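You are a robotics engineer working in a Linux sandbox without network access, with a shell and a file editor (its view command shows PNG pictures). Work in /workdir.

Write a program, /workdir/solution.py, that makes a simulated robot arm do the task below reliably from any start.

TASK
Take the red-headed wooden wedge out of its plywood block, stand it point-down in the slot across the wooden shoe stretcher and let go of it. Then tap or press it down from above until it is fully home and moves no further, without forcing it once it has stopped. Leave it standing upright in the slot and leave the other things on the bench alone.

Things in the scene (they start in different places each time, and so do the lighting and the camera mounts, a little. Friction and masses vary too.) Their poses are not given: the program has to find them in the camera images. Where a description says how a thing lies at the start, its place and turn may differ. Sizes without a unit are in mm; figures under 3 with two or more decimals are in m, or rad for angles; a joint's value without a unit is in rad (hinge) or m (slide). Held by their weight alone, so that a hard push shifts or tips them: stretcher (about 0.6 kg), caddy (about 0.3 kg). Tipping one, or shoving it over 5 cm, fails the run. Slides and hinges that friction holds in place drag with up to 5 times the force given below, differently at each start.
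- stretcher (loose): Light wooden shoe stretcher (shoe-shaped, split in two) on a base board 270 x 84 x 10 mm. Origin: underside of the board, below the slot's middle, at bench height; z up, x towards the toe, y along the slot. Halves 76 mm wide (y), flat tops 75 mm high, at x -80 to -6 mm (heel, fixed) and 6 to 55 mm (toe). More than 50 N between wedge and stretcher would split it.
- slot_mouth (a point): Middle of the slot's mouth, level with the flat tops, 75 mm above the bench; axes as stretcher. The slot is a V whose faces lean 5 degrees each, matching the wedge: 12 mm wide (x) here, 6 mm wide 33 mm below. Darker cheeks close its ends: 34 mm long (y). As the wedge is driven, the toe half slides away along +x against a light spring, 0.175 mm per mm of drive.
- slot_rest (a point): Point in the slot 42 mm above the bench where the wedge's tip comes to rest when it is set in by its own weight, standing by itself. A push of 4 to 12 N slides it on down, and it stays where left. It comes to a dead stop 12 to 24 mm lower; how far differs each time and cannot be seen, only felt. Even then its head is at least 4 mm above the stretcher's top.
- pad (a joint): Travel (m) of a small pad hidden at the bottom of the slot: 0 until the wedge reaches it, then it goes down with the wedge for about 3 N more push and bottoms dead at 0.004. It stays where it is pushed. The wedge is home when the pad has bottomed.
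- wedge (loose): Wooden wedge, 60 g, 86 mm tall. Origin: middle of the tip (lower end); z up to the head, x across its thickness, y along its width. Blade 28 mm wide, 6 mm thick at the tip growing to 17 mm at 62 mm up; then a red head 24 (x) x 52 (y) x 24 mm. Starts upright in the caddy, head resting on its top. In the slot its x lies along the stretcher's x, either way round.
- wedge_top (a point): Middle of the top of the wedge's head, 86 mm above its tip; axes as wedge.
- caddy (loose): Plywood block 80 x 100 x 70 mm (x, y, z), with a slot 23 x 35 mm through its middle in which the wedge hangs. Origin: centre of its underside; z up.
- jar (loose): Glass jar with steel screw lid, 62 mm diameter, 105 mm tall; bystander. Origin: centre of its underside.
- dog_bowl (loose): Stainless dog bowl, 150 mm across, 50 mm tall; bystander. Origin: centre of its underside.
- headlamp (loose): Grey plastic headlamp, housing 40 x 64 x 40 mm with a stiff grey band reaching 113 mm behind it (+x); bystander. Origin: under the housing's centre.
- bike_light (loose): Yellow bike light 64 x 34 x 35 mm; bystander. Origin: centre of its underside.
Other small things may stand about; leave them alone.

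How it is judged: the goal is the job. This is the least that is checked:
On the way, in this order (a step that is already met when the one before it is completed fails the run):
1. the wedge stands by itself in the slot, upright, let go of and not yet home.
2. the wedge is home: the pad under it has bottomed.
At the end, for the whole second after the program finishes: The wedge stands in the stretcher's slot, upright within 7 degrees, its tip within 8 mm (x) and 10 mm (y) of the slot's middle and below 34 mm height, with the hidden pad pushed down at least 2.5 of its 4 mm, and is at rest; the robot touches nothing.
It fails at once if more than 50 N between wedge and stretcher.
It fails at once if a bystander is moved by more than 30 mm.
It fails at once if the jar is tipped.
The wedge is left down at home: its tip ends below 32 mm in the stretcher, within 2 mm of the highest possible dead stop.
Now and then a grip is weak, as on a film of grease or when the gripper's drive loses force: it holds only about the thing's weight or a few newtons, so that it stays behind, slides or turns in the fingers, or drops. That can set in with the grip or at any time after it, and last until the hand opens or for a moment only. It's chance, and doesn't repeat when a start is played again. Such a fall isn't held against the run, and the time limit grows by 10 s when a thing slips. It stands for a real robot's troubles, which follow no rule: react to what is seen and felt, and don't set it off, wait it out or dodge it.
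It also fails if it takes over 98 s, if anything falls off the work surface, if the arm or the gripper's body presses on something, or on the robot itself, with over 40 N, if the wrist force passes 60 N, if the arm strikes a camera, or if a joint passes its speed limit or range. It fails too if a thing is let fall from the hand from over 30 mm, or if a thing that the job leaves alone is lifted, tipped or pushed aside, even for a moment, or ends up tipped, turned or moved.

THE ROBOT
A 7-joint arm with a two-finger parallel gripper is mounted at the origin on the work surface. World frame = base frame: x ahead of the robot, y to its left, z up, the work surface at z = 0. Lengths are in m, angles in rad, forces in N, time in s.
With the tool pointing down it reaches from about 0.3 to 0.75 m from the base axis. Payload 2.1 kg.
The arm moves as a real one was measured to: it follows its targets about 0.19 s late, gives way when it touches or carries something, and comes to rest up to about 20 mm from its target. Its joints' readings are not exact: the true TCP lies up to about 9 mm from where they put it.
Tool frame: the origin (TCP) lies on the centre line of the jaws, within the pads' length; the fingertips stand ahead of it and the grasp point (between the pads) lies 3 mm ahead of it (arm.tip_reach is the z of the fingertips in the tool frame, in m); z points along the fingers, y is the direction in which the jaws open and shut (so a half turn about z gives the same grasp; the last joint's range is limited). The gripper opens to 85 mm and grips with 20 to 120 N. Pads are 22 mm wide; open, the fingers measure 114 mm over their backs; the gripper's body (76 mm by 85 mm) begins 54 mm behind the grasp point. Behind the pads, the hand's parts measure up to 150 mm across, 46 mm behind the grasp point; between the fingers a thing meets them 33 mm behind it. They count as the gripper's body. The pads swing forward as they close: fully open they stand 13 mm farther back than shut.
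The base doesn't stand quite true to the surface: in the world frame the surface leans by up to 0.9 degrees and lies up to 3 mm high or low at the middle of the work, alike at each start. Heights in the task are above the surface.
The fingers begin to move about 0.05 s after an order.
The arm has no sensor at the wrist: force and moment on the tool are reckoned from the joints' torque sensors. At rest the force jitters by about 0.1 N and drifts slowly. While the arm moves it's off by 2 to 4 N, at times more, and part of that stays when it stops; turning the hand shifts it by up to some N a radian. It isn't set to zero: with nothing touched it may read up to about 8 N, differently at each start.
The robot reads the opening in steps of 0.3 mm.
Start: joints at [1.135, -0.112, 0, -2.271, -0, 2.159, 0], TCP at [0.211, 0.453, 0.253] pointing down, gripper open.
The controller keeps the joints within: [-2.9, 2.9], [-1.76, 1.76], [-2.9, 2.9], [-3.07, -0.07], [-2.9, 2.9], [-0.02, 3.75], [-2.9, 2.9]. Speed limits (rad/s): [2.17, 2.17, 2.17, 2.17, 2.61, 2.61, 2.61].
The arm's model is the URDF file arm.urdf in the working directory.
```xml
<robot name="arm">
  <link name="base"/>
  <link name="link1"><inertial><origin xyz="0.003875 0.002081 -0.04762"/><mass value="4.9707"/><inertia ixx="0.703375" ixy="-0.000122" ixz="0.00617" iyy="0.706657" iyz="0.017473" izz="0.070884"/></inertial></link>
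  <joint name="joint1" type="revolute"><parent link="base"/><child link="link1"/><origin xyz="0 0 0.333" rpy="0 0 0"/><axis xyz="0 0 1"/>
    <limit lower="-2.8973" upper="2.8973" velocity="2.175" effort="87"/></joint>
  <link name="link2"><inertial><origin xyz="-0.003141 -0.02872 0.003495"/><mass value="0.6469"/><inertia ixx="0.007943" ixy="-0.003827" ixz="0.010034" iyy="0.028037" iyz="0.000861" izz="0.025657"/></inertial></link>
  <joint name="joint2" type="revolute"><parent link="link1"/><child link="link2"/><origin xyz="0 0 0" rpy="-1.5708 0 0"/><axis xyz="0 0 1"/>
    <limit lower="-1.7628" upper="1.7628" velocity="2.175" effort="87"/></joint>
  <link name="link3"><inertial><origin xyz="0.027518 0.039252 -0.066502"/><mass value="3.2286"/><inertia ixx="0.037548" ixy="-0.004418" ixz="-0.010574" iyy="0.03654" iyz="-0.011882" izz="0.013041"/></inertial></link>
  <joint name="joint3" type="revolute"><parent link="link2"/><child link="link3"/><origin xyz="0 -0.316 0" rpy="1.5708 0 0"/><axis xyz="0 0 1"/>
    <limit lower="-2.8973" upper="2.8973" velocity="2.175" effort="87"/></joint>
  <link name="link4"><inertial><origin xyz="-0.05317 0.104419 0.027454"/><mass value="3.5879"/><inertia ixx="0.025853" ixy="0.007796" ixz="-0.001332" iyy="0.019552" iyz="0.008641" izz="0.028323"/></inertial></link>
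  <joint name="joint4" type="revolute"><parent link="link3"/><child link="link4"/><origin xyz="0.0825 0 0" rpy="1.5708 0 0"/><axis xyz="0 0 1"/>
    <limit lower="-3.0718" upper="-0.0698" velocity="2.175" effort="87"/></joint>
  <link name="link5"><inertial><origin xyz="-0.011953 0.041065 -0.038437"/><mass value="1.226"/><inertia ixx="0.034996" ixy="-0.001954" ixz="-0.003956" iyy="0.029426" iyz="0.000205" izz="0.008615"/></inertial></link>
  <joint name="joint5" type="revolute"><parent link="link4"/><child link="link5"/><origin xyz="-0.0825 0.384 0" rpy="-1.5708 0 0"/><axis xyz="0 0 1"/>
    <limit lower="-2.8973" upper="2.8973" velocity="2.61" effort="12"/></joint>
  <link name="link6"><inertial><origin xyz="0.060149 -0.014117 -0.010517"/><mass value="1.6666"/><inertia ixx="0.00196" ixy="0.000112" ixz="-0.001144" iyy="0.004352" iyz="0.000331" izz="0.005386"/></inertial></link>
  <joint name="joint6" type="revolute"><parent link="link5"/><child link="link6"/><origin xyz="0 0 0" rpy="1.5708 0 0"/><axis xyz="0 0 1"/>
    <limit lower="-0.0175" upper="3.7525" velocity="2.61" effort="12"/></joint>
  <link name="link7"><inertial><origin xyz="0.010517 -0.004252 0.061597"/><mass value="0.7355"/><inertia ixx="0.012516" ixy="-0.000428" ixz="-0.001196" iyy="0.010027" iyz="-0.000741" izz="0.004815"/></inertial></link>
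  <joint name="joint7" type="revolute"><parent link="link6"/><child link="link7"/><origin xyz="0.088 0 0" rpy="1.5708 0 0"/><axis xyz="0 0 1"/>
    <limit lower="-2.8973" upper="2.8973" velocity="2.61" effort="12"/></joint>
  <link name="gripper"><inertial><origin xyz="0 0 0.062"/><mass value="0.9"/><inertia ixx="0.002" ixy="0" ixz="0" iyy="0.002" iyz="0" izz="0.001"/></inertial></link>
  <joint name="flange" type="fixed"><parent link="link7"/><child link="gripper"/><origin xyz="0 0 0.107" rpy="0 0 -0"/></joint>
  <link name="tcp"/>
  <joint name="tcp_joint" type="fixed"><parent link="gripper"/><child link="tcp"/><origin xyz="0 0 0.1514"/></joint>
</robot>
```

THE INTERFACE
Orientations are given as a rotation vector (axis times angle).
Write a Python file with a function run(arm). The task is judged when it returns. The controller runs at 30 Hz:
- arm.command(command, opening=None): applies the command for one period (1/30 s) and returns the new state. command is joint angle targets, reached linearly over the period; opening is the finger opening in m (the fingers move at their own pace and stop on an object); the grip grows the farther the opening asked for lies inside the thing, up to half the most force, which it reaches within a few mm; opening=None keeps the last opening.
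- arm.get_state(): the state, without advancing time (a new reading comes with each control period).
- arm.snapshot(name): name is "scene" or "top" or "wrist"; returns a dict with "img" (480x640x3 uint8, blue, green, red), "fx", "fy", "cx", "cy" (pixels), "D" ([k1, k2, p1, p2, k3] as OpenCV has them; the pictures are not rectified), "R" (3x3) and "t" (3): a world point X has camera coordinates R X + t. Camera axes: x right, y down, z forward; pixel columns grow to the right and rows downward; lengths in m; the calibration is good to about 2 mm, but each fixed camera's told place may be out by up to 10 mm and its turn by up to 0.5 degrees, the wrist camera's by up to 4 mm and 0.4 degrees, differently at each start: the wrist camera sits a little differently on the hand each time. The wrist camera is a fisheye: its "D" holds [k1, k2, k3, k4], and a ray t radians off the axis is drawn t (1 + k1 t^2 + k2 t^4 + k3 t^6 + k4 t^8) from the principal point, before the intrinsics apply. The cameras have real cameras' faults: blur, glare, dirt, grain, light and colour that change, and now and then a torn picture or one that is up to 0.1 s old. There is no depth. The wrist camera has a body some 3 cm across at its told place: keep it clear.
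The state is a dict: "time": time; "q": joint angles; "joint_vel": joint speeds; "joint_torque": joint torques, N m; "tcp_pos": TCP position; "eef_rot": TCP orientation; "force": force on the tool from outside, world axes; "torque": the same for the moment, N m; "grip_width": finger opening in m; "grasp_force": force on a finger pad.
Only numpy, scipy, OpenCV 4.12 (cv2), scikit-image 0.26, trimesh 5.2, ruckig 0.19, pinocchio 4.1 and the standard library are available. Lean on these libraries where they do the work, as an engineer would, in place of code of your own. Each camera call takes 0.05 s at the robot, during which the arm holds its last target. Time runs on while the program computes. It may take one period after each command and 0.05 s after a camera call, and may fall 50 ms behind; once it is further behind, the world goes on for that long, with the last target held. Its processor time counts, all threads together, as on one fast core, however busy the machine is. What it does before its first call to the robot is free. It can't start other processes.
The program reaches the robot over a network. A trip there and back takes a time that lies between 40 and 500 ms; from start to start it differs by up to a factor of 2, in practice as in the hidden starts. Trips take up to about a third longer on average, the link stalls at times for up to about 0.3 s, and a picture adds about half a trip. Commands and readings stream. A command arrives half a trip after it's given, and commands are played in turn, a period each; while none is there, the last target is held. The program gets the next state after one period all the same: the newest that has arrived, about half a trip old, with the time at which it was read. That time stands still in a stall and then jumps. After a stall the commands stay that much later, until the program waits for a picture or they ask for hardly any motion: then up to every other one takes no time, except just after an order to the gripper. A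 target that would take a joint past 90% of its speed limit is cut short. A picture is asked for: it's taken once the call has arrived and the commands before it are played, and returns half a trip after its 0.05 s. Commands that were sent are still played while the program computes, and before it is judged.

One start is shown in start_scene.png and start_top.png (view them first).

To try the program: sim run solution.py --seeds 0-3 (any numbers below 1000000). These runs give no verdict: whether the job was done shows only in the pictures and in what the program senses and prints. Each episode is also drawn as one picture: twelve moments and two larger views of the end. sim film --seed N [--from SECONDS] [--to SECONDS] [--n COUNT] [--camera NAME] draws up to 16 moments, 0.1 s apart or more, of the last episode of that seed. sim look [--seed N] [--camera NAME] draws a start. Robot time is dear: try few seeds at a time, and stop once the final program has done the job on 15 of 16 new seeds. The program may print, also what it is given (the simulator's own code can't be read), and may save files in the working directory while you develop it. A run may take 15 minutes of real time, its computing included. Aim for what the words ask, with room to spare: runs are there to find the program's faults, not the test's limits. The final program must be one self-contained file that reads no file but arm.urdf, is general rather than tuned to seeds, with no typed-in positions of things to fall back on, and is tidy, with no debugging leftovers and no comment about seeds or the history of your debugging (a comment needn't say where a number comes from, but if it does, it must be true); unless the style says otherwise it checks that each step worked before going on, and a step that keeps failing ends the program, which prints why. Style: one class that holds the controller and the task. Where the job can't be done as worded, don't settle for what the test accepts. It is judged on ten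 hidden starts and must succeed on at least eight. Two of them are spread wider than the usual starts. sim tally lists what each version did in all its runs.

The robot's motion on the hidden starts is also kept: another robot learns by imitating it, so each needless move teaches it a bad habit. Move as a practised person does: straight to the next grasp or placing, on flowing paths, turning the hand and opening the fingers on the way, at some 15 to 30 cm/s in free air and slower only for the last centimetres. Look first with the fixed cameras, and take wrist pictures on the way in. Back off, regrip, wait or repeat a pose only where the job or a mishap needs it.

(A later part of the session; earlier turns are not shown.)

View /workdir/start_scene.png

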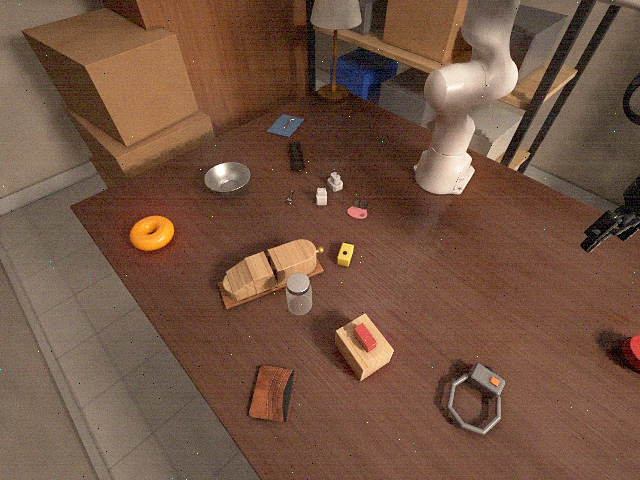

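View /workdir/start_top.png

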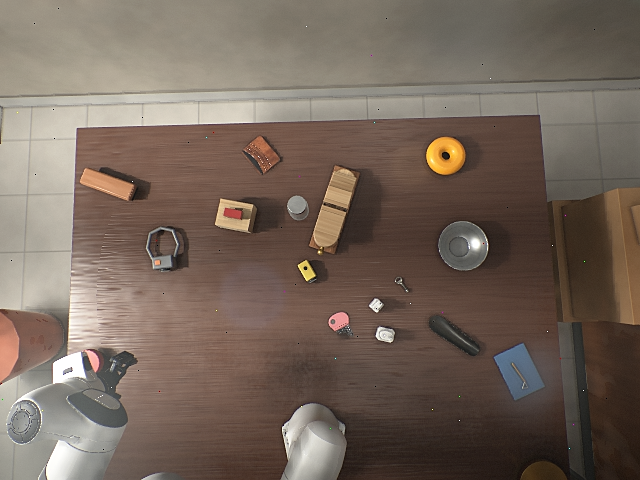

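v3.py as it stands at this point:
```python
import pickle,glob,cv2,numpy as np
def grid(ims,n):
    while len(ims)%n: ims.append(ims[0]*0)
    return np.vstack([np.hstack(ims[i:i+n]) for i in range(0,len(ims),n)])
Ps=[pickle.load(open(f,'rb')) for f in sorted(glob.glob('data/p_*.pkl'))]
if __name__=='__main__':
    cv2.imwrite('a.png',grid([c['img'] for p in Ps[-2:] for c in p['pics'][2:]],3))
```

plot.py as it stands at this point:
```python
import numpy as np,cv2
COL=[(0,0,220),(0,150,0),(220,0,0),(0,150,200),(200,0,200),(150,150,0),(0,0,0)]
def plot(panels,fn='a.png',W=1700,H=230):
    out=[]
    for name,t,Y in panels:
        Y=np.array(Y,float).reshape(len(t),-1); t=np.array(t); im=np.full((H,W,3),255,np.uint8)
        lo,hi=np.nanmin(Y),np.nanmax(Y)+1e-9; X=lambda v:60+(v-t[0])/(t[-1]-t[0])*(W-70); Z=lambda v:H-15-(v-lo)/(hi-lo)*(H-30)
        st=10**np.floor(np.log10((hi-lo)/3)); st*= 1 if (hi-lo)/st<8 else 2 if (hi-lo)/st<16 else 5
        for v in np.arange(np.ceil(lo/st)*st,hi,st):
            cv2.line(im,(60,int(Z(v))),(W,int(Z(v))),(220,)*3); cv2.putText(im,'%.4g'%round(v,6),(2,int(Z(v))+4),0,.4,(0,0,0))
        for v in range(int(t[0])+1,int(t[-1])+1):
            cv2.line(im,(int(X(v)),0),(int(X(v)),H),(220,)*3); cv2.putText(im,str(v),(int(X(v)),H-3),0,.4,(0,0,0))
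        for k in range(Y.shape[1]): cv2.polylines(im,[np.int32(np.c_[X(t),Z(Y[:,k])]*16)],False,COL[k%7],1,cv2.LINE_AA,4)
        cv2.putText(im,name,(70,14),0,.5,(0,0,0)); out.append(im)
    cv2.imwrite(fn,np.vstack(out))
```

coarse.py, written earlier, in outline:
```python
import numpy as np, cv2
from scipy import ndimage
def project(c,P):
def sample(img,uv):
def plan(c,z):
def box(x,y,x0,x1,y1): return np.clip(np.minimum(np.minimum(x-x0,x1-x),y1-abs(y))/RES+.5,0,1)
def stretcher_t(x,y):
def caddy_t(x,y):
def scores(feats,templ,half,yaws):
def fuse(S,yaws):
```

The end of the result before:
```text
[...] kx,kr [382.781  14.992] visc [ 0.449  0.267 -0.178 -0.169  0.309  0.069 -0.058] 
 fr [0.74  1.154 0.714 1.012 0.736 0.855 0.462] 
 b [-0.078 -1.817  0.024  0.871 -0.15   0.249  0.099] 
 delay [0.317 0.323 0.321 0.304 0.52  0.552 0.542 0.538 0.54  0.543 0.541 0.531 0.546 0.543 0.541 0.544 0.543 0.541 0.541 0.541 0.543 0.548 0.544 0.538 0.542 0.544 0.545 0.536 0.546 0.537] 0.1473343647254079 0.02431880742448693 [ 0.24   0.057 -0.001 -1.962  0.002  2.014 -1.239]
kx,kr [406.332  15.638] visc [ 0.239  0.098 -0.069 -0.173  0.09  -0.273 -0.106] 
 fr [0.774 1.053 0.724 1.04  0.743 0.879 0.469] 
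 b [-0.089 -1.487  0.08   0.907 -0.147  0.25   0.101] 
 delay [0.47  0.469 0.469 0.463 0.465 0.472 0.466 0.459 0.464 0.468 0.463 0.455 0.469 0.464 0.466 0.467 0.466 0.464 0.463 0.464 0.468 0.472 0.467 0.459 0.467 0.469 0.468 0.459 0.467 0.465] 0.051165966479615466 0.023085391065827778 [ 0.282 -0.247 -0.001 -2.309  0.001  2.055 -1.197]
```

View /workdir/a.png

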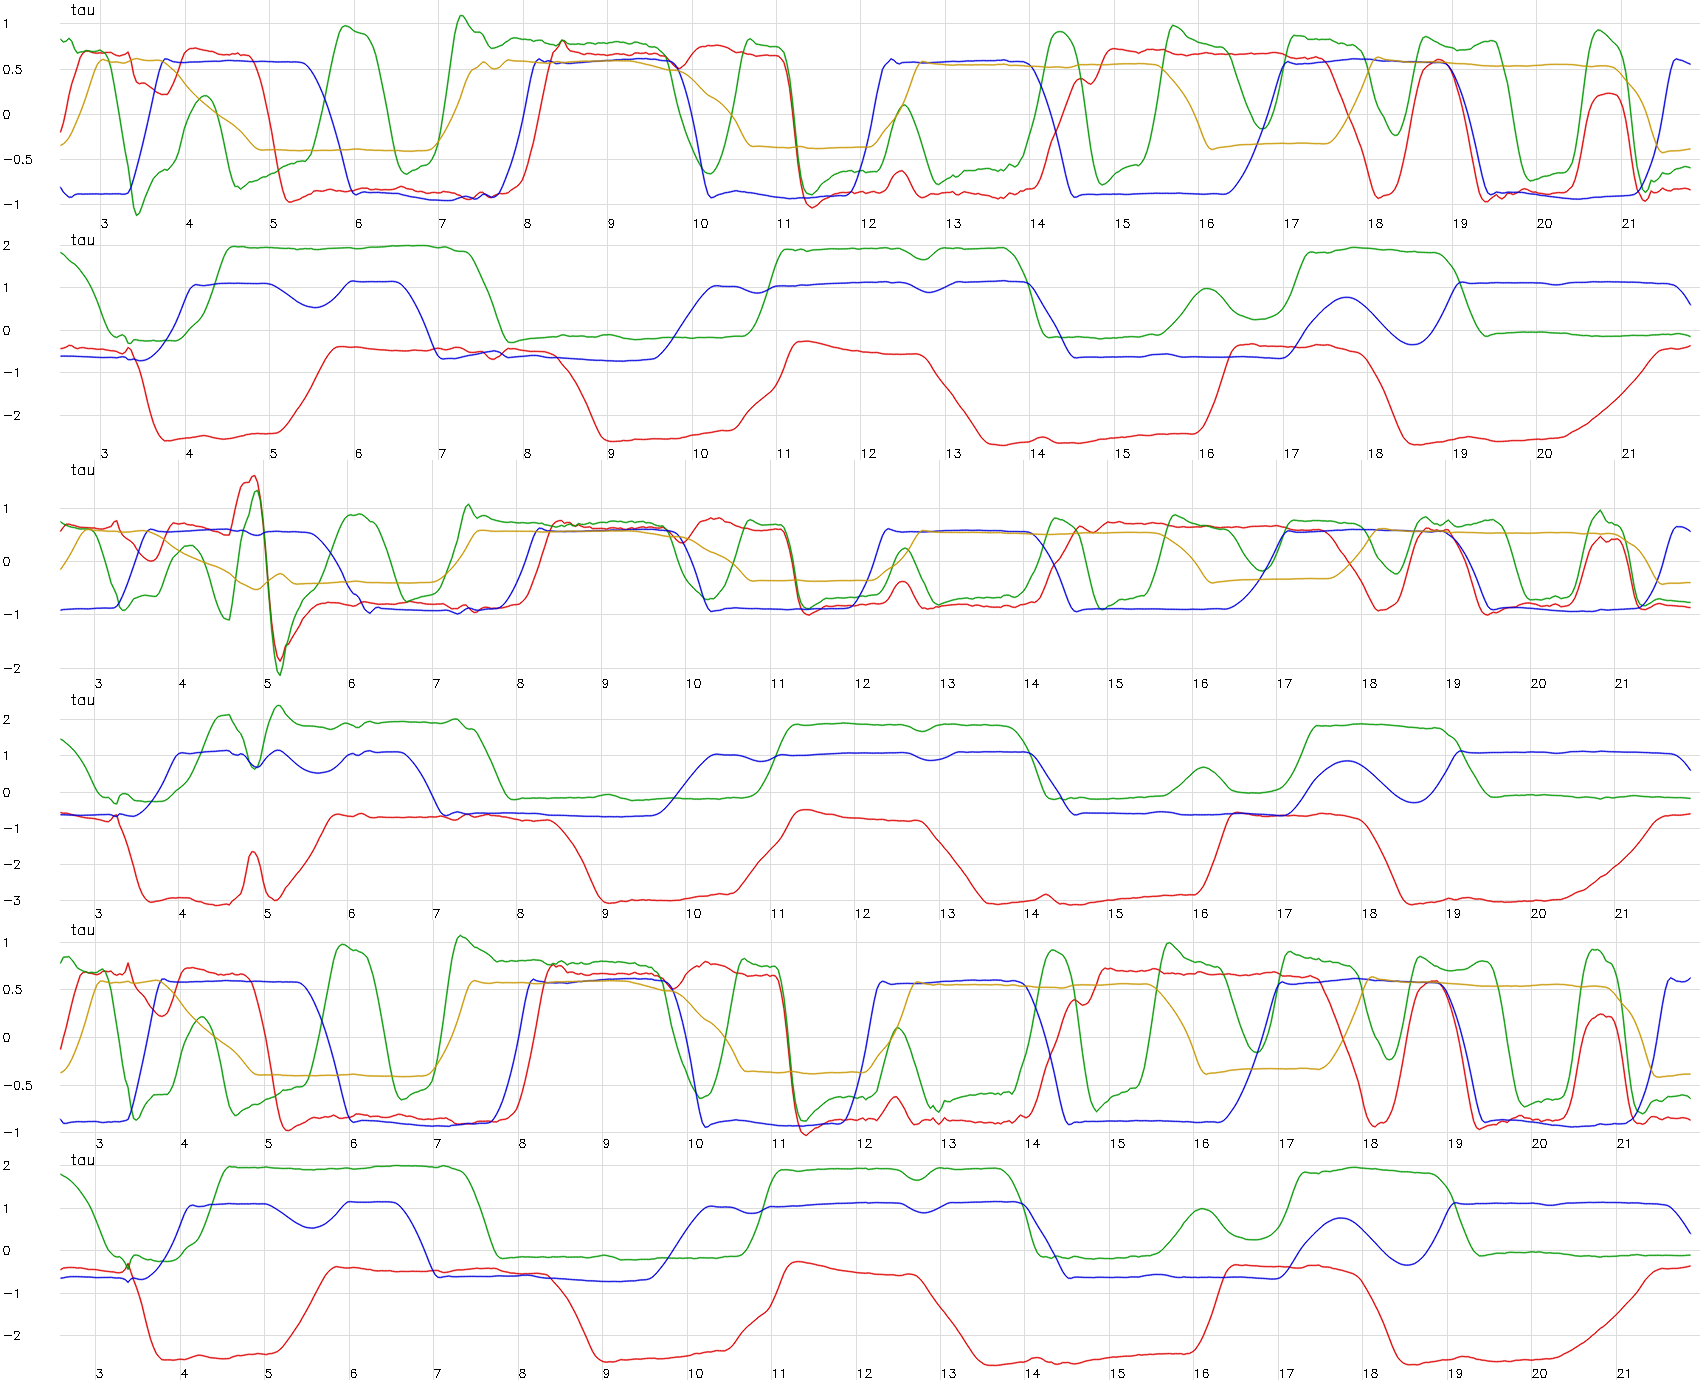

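```bash
cd /workdir; (echo "import numpy as np"; cat base.txt; cat <<'E'
def run(arm):
    r=P(arm); f=lambda t:(np.array([.51+.17*np.sin(.42*t),.25*np.sin(.31*t+1),.24+.05*np.sin(1.3*t)]),1.7*np.sin(.23*t+1))
    r.move(*f(0),2)
    for i in range(900):
        t=i/30; t=t-1+np.exp(-t); r.p,r.yaw=f(t); r.q=ik(r.p,down(r.yaw),r.q); r.b[2]=.05*np.sin(t); r.b[4]=.07*np.sin(1.2*t); r.cmd()
    r.save()
E
) > probe2.py; sim run probe2.py --seeds 23 | head -20
cat > sysid3.py <<'E'
from v3 import *
import pinocchio as pin,sys
from scipy.optimize import least_squares
from scipy.signal import savgol_filter
from scipy.interpolate import interp1d
from plot import plot
np.set_printoptions(precision=3,suppress=True,linewidth=200)
M=pin.buildModelFromUrdf('arm.urdf'); DT=M.createData(); pan=[]; S=[]
for p in Ps[2:6]:
    L=p['log']; g=lambda k:np.array([l[k] for l in L]); t=g('time'); n=len(t)
    tc=np.arange(n)/30; off=np.median(t-tc); tc+=off
    tu,iu=np.unique(t,return_index=True)
    q=interp1d(tu,g('q')[iu],axis=0,fill_value='extrapolate')(tc)
    v=savgol_filter(q,9,3,deriv=1,delta=1/30,axis=0); a=savgol_filter(q,9,3,deriv=2,delta=1/30,axis=0)
    qd=interp1d(tc,g('qd')+g('b'),axis=0,fill_value='extrapolate')
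    J=np.array([pin.computeFrameJacobian(M,DT,x,M.getFrameId('gripper'),pin.LOCAL_WORLD_ALIGNED).copy() for x in q])
    G=np.array([pin.computeGeneralizedGravity(M,DT,x).copy() for x in q])
    Ma=np.array([pin.rnea(M,DT,x,y,z).copy() for x,y,z in zip(q,v,a)])-G
    JP=np.einsum('nij,nik->njk',J[:,:3],J[:,:3]);JR=np.einsum('nij,nik->njk',J[:,3:],J[:,3:])
    m=(abs(v)>.015); m[:80]=False; m[-10:]=False
    S.append(dict(tc=tc,q=q,v=v,qd=qd,J=J,G=G,Ma=Ma,K=np.diag([40,30,50,25,35,25,10])+400*JP+15*JR,D=np.diag([4,6,5,5,3,2,1])+37*JP+2*JR,m=m))
NK=20
def r1(s,x,dl):
    tc=s['tc'];e=s['qd'](tc-np.interp(tc,np.linspace(tc[80],tc[-1],NK),dl))-s['q']
    return np.einsum('njk,nk->nj',s['K'],e)-np.einsum('njk,nk->nj',s['D'],s['v'])-s['Ma']-(x[:7]+x[14]*abs(s['G']))*np.sign(s['v'])-x[7:14]-x[15]*s['J'][:,2]-x[16]*s['G']-x[17:24]*s['v']
res=lambda x:np.concatenate([r1(s,x,x[24+i*NK:24+i*NK+NK])[s['m']] for i,s in enumerate(S)])
r=least_squares(res,np.r_[np.ones(7)*.7,np.zeros(17),np.ones(NK*4)*.5],loss='cauchy',f_scale=.05,x_scale='jac'); x=r.x
print('fr',x[:7],'\nb',x[7:14],'\nload,w,g',x[14:17]*[100,1,100],'\nvisc',x[17:24],np.median(abs(r.fun)))
for i,s in enumerate(S): pan.append(('res',s['tc'],np.clip(r1(s,x,x[24+i*NK:24+i*NK+NK])*s['m'],-.3,.3)))
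plot(pan)
E
python sysid3.py
```

View /workdir/a.png

```text
seed 23: ran (33.69 s)
  peaks (forces smoothed over 0.04 s; joint_speed as a share of its limit): {'wrist_N': 1.13, 'joint_speed': 0.39}
seed 23 drawn, picture: /workdir/pics/film_20_23.png
1 run
fr [0.713 0.796 0.754 0.701 0.708 0.832 0.458] 
b [-0.077  0.505  0.065 -1.081 -0.139 -0.155  0.096] 
load,w,g [ 1.119  4.591 -0.889] 
visc [ 1.296  0.413 -0.343  0.743  0.285 -0.153 -0.035] 0.023799605506482538
```

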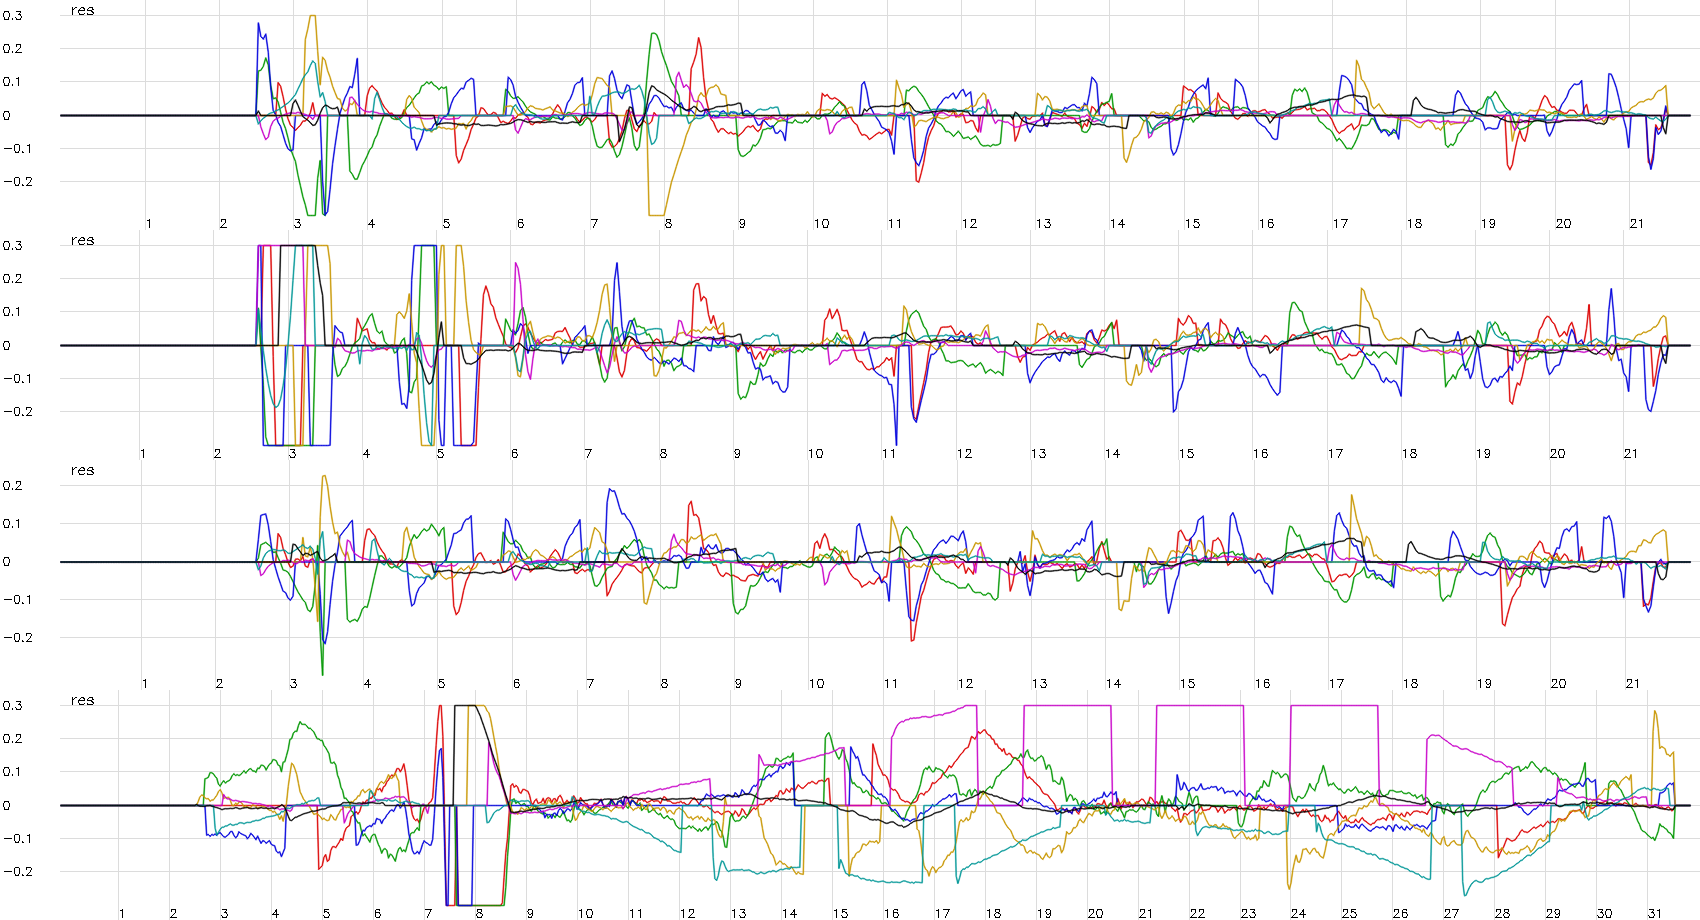

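```bash
cd /workdir; python - <<'E'
s=open('sysid3.py').read()
s=s.replace("    S.append(dict(","    def Rm(x):\n        pin.framesForwardKinematics(M,DT,x); return DT.oMf[M.getFrameId('gripper')].rotation.copy()\n    R=np.array([Rm(x) for x in q]); C=[np.einsum('nij,ni->nj',J[:,3:],np.cross(R[:,:,k],[0,0,1])) for k in range(3)]\n    S.append(dict(C=C,")
s=s.replace("-x[16]*s['G']-x[17:24]*s['v']","-x[16]*s['G']-sum(x[17+k]*s['C'][k] for k in range(3))-x[20]*s['v']")
s=s.replace("np.concatenate([r1(s,x,x[24+i*NK:24+i*NK+NK])[s['m']] for i,s in enumerate(S)])","np.concatenate([r1(s,x,x[24+i*NK:24+i*NK+NK])[s['m']] for i,s in enumerate(S)]+[x[21:24],[x[16]*1e4,x[20]*1e3]])")
s=s.replace("np.ones(NK*4)*.5],loss='cauchy',f_scale=.05","np.ones(NK*4)*.5],loss='soft_l1',f_scale=.03")
open('sysid3.py','w').write(s)
E
python sysid3.py
python - <<'E'
from v3 import *
cv2.imwrite('b.png',grid([cv2.resize(Ps[i]['pics'][k]['img'][160:340,230:400],None,fx=3.5,fy=3.5,interpolation=cv2.INTER_CUBIC) for i in (0,1) for k in (3,5,6)],3))
E
```

View /workdir/b.png

```text
fr [0.813 0.803 0.724 0.707 0.731 0.811 0.445] 
b [-0.079  0.254  0.036 -0.852  0.046 -0.088  0.101] 
load,w,g [1.299 3.718 0.   ] 
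visc [-0.209  0.06  -0.107  0.    -0.     0.    -0.   ] 0.019939618485441856
```

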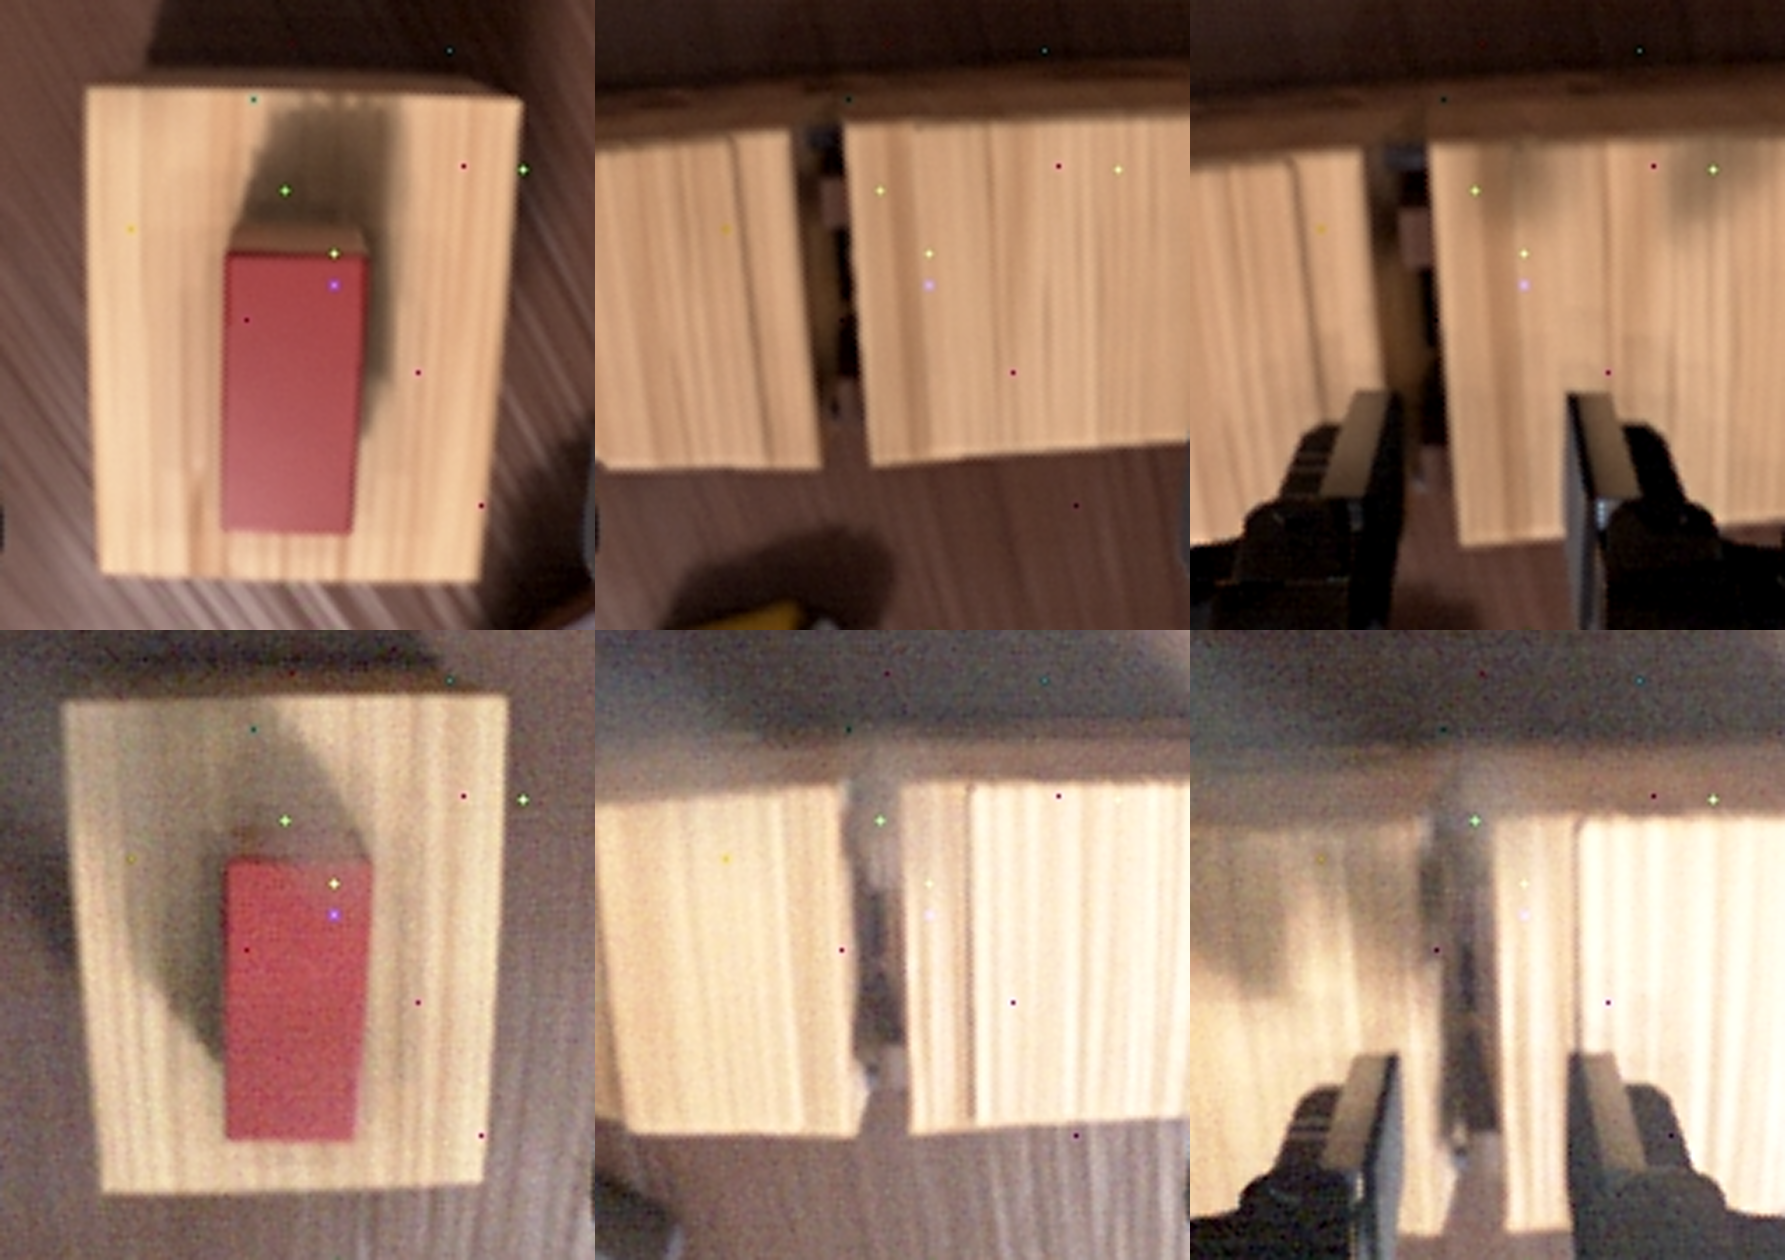

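```bash
cd /workdir; cat > v5.py <<'E'
from v3 import *; from coarse import project,sample
ims=[]
for p in Ps[:2]:
  for k in (4,5):
    c=p['pics'][k]; S=p['S']; g=np.arange(-.14,.14,.0003); h=np.arange(-.07,.07,.0003)
    x,y=np.meshgrid(g,h); a=S[2]
    P=np.stack([S[0]+x*np.cos(a)-y*np.sin(a),S[1]+x*np.sin(a)+y*np.cos(a),0*x+.075],-1)
    im=sample(c['img'],project(c,P))
    for v in np.arange(-.14,.14,.02): cv2.line(im,(int((v+.14)/.0003),0),(int((v+.14)/.0003),500),(0,255,0))
    for v in np.arange(-.06,.07,.02): cv2.line(im,(0,int((v+.07)/.0003)),(1000,int((v+.07)/.0003)),(0,255,0))
    ims.append(im)
cv2.imwrite('b.png',grid(ims,2))
E
python v5.py
```

View /workdir/b.png

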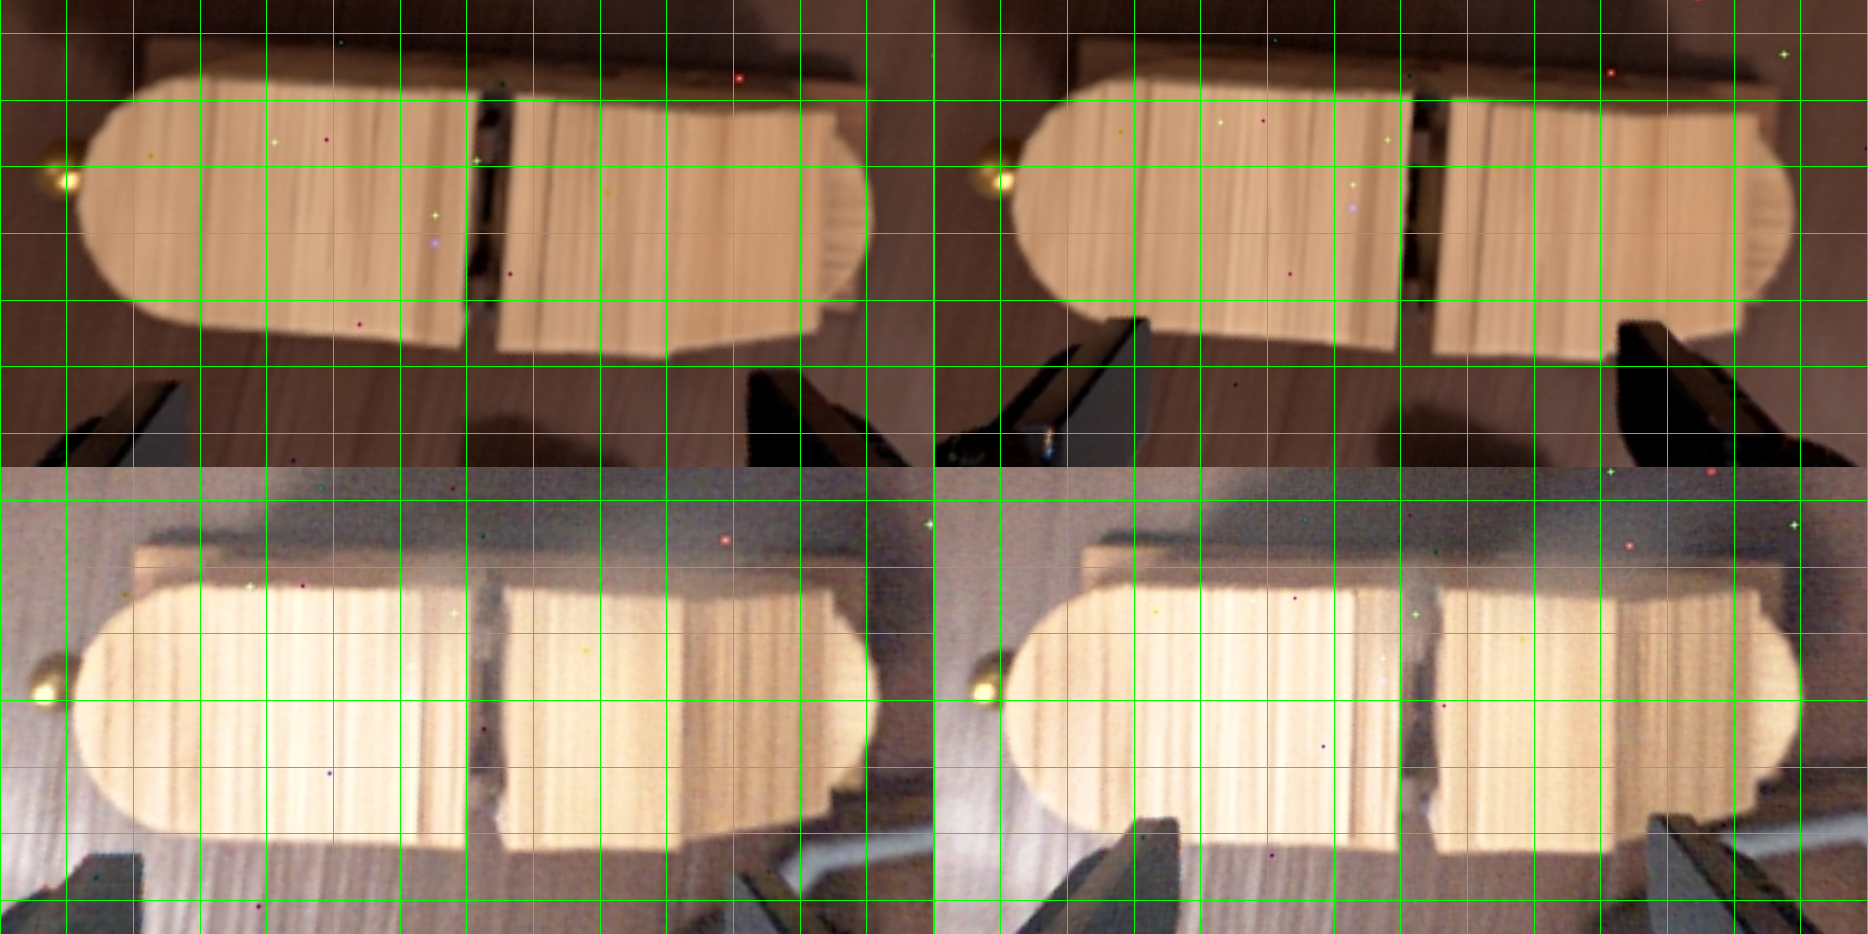

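```bash
cd /workdir; cat > vis.py <<'E'
import cv2
import numpy as np
from scipy.optimize import least_squares
from scipy.spatial.transform import Rotation

MM = 1e-3
# ---------------------------------------------------------------- geometry

def pose(position, angles=(0, 0, 0)):
    """4x4 pose from a position and roll, pitch, yaw."""
    T = np.eye(4)
    T[:3, :3] = Rotation.from_euler("xyz", angles).as_matrix()
    T[:3, 3] = position
    return T


def apply(T, points):
    return points @ T[:3, :3].T + T[:3, 3]


def heading(T):
    return np.arctan2(T[1, 0], T[0, 0])


def project(pic, points):
    """Pixels of world points in an unrectified pinhole or fisheye picture."""
    X = points @ pic["R"].T + pic["t"]
    r = np.hypot(X[..., 0], X[..., 1]) + 1e-12
    D = pic["D"]
    if len(D) == 4:
        angle = np.arctan2(r, X[..., 2])
        scale = angle * np.polyval([*D[::-1], 1], angle ** 2) / r
    else:
        scale = np.polyval([D[4], D[1], D[0], 1], (r / X[..., 2]) ** 2) / X[..., 2]
    return X[..., :2] * scale[..., None] * [pic["fx"], pic["fy"]] + [pic["cx"], pic["cy"]]


def sample(image, pixels):
    return cv2.remap(image, pixels.astype(np.float32), None, cv2.INTER_LINEAR,
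                     borderMode=cv2.BORDER_REPLICATE)


def prepare(pic):
    """Add the two images that things are found in: lightness and redness."""
    img = cv2.GaussianBlur(cv2.medianBlur(pic["img"], 3).astype(np.float32), (0, 0), 0.7)
    blue, green, red = cv2.split(img)
    pic["layers"] = (green / 255, (red - green) / (red + green + 30))
    return pic


LIGHT, RED = 0, 1


def edge(start, end, inward, layer, step=3):
    """Samples along a straight edge (mm): point, tangent, side on which the layer is higher, layer."""
    start, end = np.array(start, float), np.array(end, float)
    length = np.linalg.norm(end - start)
    count = max(int(length / step), 1)
    points = start + np.outer((np.arange(count) + 0.5) / count, end - start)
    rest = np.r_[(end - start) / length, inward, layer]
    return np.c_[points * MM, np.tile(rest, (count, 1))]


def rectangle(hx, hy, z, layer, step):
    return np.vstack([e for s in (-1, 1) for e in (
        edge((s * hx, 2 - hy, z), (s * hx, hy - 2, z), (-s, 0, 0), layer, step),
        edge((2 - hx, s * hy, z), (hx - 2, s * hy, z), (0, -s, 0), layer, step))])


def stretcher_edges():
    parts = []
    for s in (-1, 1):
        parts += [edge((6 * s, -36, 75), (6 * s, 36, 75), (s, 0, 0), LIGHT, 2),
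                  edge((-80, 38 * s, 75), (-8, 38 * s, 75), (0, -s, 0), LIGHT),
                  edge((8, 38 * s, 75), (53, 38 * s, 75), (0, -s, 0), LIGHT)]
    for a in np.radians(np.arange(100, 261, 6)):
        out, along = np.array([np.cos(a), np.sin(a), 0]), np.array([-np.sin(a), np.cos(a), 0])
        point = [-80, 0, 75] + 38 * out
        parts.append(edge(point - along, point + along, -out, LIGHT))
    return np.vstack(parts)


STRETCHER = stretcher_edges()
CADDY = rectangle(40, 50, 70, LIGHT, 4)
HEAD_TOP = rectangle(12, 26, 86, RED, 2)


def trace(pic, edges, T):
    """Pixels of a model's edge samples, and their unit normals towards the higher side."""
    points = edges[:, :3]
    px, along, inward = project(pic, apply(T, np.stack(
        [points, points + MM * edges[:, 3:6], points + MM * edges[:, 6:9]])))
    normal = (along - px)[:, ::-1] * [1, -1]
    normal *= np.where(np.sum(normal * (inward - px), 1) < 0, -1, 1)[:, None]
    return px, normal / np.linalg.norm(normal, axis=1, keepdims=True)


def rise(pic, edges, pixels, step):
    """Rise of each sample's layer from pixels - step to pixels + step; pixels is (samples, any, 2)."""
    out = np.zeros(pixels.shape[:2], np.float32)
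    for k, layer in enumerate(pic["layers"]):
        rows = edges[:, 9] == k
        if rows.any():
            out[rows] = sample(layer, (pixels + step[:, None])[rows]) - sample(layer, (pixels - step[:, None])[rows])
    return out


def search(pic, edges, T, offsets, turns):
    """The best of T's variants: each turn (a 4x4) combined with each offset, both in its own axes."""
    best = (-np.inf, T)
    for turn in turns:
        turned = T @ turn
        px, normal = trace(pic, edges, turned)
        points = apply(turned, edges[:, :3])
        shifts = offsets @ T[:3, :3].T
        moved = project(pic, points[:, None] + shifts)
        score = np.tanh(rise(pic, edges, moved, 2 * normal) / 0.2).mean(0)
        if score.max() > best[0]:
            turned[:3, 3] += shifts[score.argmax()]
            best = (score.max(), turned)
    return best


def refine(views, T, prior, sigma):
    """Fit a pose to the edges in views = [(picture, edges)].

    sigma holds how far (x, y, z, roll, pitch, yaw) may differ from the pose prior.
    Returns the pose and the share of the samples that lie on a clear edge.
    """
    sigma = np.asarray(sigma, float)
    local = np.linalg.inv(prior) @ T
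    x = np.r_[np.r_[local[:3, 3], Rotation.from_matrix(local[:3, :3]).as_euler("xyz")] / sigma, 0]

    def pose_of(x):
        return prior @ pose(*np.split(x[:6] * sigma, 2))

    for reach in (4, 2.5, 2):
        steps = np.arange(-reach, reach + 0.01, 0.25)
        found = []
        for pic, edges in views:
            px, normal = trace(pic, edges, pose_of(x))
            slope = rise(pic, edges, px[:, None] + steps[:, None] * normal[:, None], normal)
            peak = slope.max(1)
            crest = np.maximum(slope - 0.75 * peak[:, None], 0) + 1e-9
            shift = crest @ steps / crest.sum(1)
            weight = np.clip(peak / 0.12, 0, 1) * (peak > 0.025) * (np.abs(steps[slope.argmax(1)]) < reach)
            found.append((px + shift[:, None] * normal, normal, weight))

        def misses(x):
            T = pose_of(x)
            # x[6] lets bright faces bleed a little over their edges.
            return np.concatenate([
                np.sum((project(pic, apply(T, edges[:, :3])) - px) * normal, 1) - 0.2 * x[6] * (edges[:, 9] == LIGHT)
                for (pic, edges), (px, normal, _) in zip(views, found)])

        weight = np.concatenate([f[2] for f in found])
        for _ in range(2):
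            robust = weight / np.hypot(1, misses(x) / (0.25 * reach))
            x = least_squares(lambda x: np.r_[misses(x) * robust / 1.2, x], x, method="lm", max_nfev=30).x
    refine.last = (found, misses(x), x)
    return pose_of(x), np.mean((weight > 0) & (np.abs(misses(x)) < 1.2))


def lattice(*axes):
    return np.stack(np.meshgrid(*axes, indexing="ij"), -1).reshape(-1, len(axes))


def span(reach, step):
    return np.arange(-reach, reach + step / 2, step)
E
cat > t1.py <<'E'
from v3 import *; from vis import *; import time
np.set_printoptions(precision=2,suppress=True,linewidth=200)
def desc(T): return np.r_[T[:3,3]*1e3,np.degrees(Rotation.from_matrix(T[:3,:3]).as_euler('xyz'))]
def draw(c,items,box=(130,340,150,500),f=2.5):
    im=cv2.resize(c['img'][box[0]:box[1],box[2]:box[3]],None,fx=f,fy=f,interpolation=cv2.INTER_CUBIC)
    for E,T in items:
        for p in project(c,apply(T,E[:,:3])): cv2.circle(im,np.int32(((p-[box[2],box[0]]+.5)*f-.5)*16),16,(0,255,0),-1,cv2.LINE_AA,4)
    return im
if __name__=='__main__':
  ims=[]
  for p in Ps[:2]:
    for k in range(2,7):
        c=prepare(p['pics'][k]); t=time.time()
        X,E=(p['C'],CADDY) if k<4 else (p['S'],STRETCHER)
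        T0=pose([X[0],X[1],0],[0,0,X[2]])
        s,T=search(c,E,T0,lattice(span(24,3),span(24,3),[0])*MM,[pose([0,0,0],[0,0,a]) for a in np.radians(span(12,3))])
        T,q=refine([(c,E)],T,T,[.01,.01,.006,.012,.012,.1]); print(k,round(s,2),desc(T),round(q,2),refine.last[2][6],time.time()-t)
        it=[(E,T)]
        if k>3: print(refine.last[1][:0])
        if k<4:
            T0=T@pose([0,0,.008]); s,W=search(c,HEAD_TOP,T0,lattice(span(5,1),span(5,1),[0])*MM,[pose([0,0,0],[0,0,a]) for a in np.radians(span(12,3))])
            W,q=refine([(c,HEAD_TOP)],W,W,[.01,.01,.001,.003,.003,.1]); print('  W',round(s,2),desc(W),q); it.append((HEAD_TOP,W))
        if k!=2 and k!=6: ims.append(draw(c,it))
  cv2.imwrite('b.png',grid(ims,2))
E
python t1.py
```

View /workdir/b.png

```text
2 0.84 [526.08 285.69   2.55   0.25   0.05 -31.7 ] 1.0 -0.06873713748929887 0.21923422813415527
  W 0.68 [526.58 285.66  10.48   0.24   0.05 -32.63] 1.0
3 0.75 [525.81 285.87   2.07   0.34  -0.03 -31.64] 1.0 -0.0868652326381332 0.21758389472961426
  W 0.66 [526.79 285.93   9.57   0.32  -0.03 -32.57] 1.0
4 0.82 [ 395.29 -156.17   -3.87   -0.04    0.08  -11.23] 0.85 0.9524832210670867 0.3085789680480957
[]
5 0.82 [ 396.19 -155.59   -3.35   -0.07    0.03  -11.14] 0.81 0.7640497700767973 0.30704236030578613
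[]
6 0.62 [ 395.9  -155.83   -1.2    -0.06    0.13  -11.35] 0.6 0.3699343707036413 0.3056981563568115
[]
2 0.71 [ 548.09 -229.43    8.03    0.31   -0.03    0.87] 1.0 0.07049795022437104 0.1591346263885498
  W 0.64 [ 547.83 -230.56   15.74    0.31   -0.01   -2.09] 0.9117647058823529
3 0.56 [ 548.07 -229.08    7.36    0.3    -0.1     0.88] 1.0 0.020187506694977975 0.13347959518432617
  W 0.66 [ 547.79 -230.02   14.9     0.29   -0.09   -1.2 ] 0.8088235294117647
4 0.77 [440.73 268.69   0.22   0.02  -0.03  -6.09] 0.79 0.5203420656145655 0.22443652153015137
[]
5 0.7 [440.25 268.59   1.82  -0.    -0.16  -6.2 ] 0.69 0.03539017128733046 0.20581912994384766
[]
6 0.49 [439.48 268.1    3.2    0.02   0.2   -6.78] 0.52 -0.13454540236159643 0.20246624946594238
[]
```

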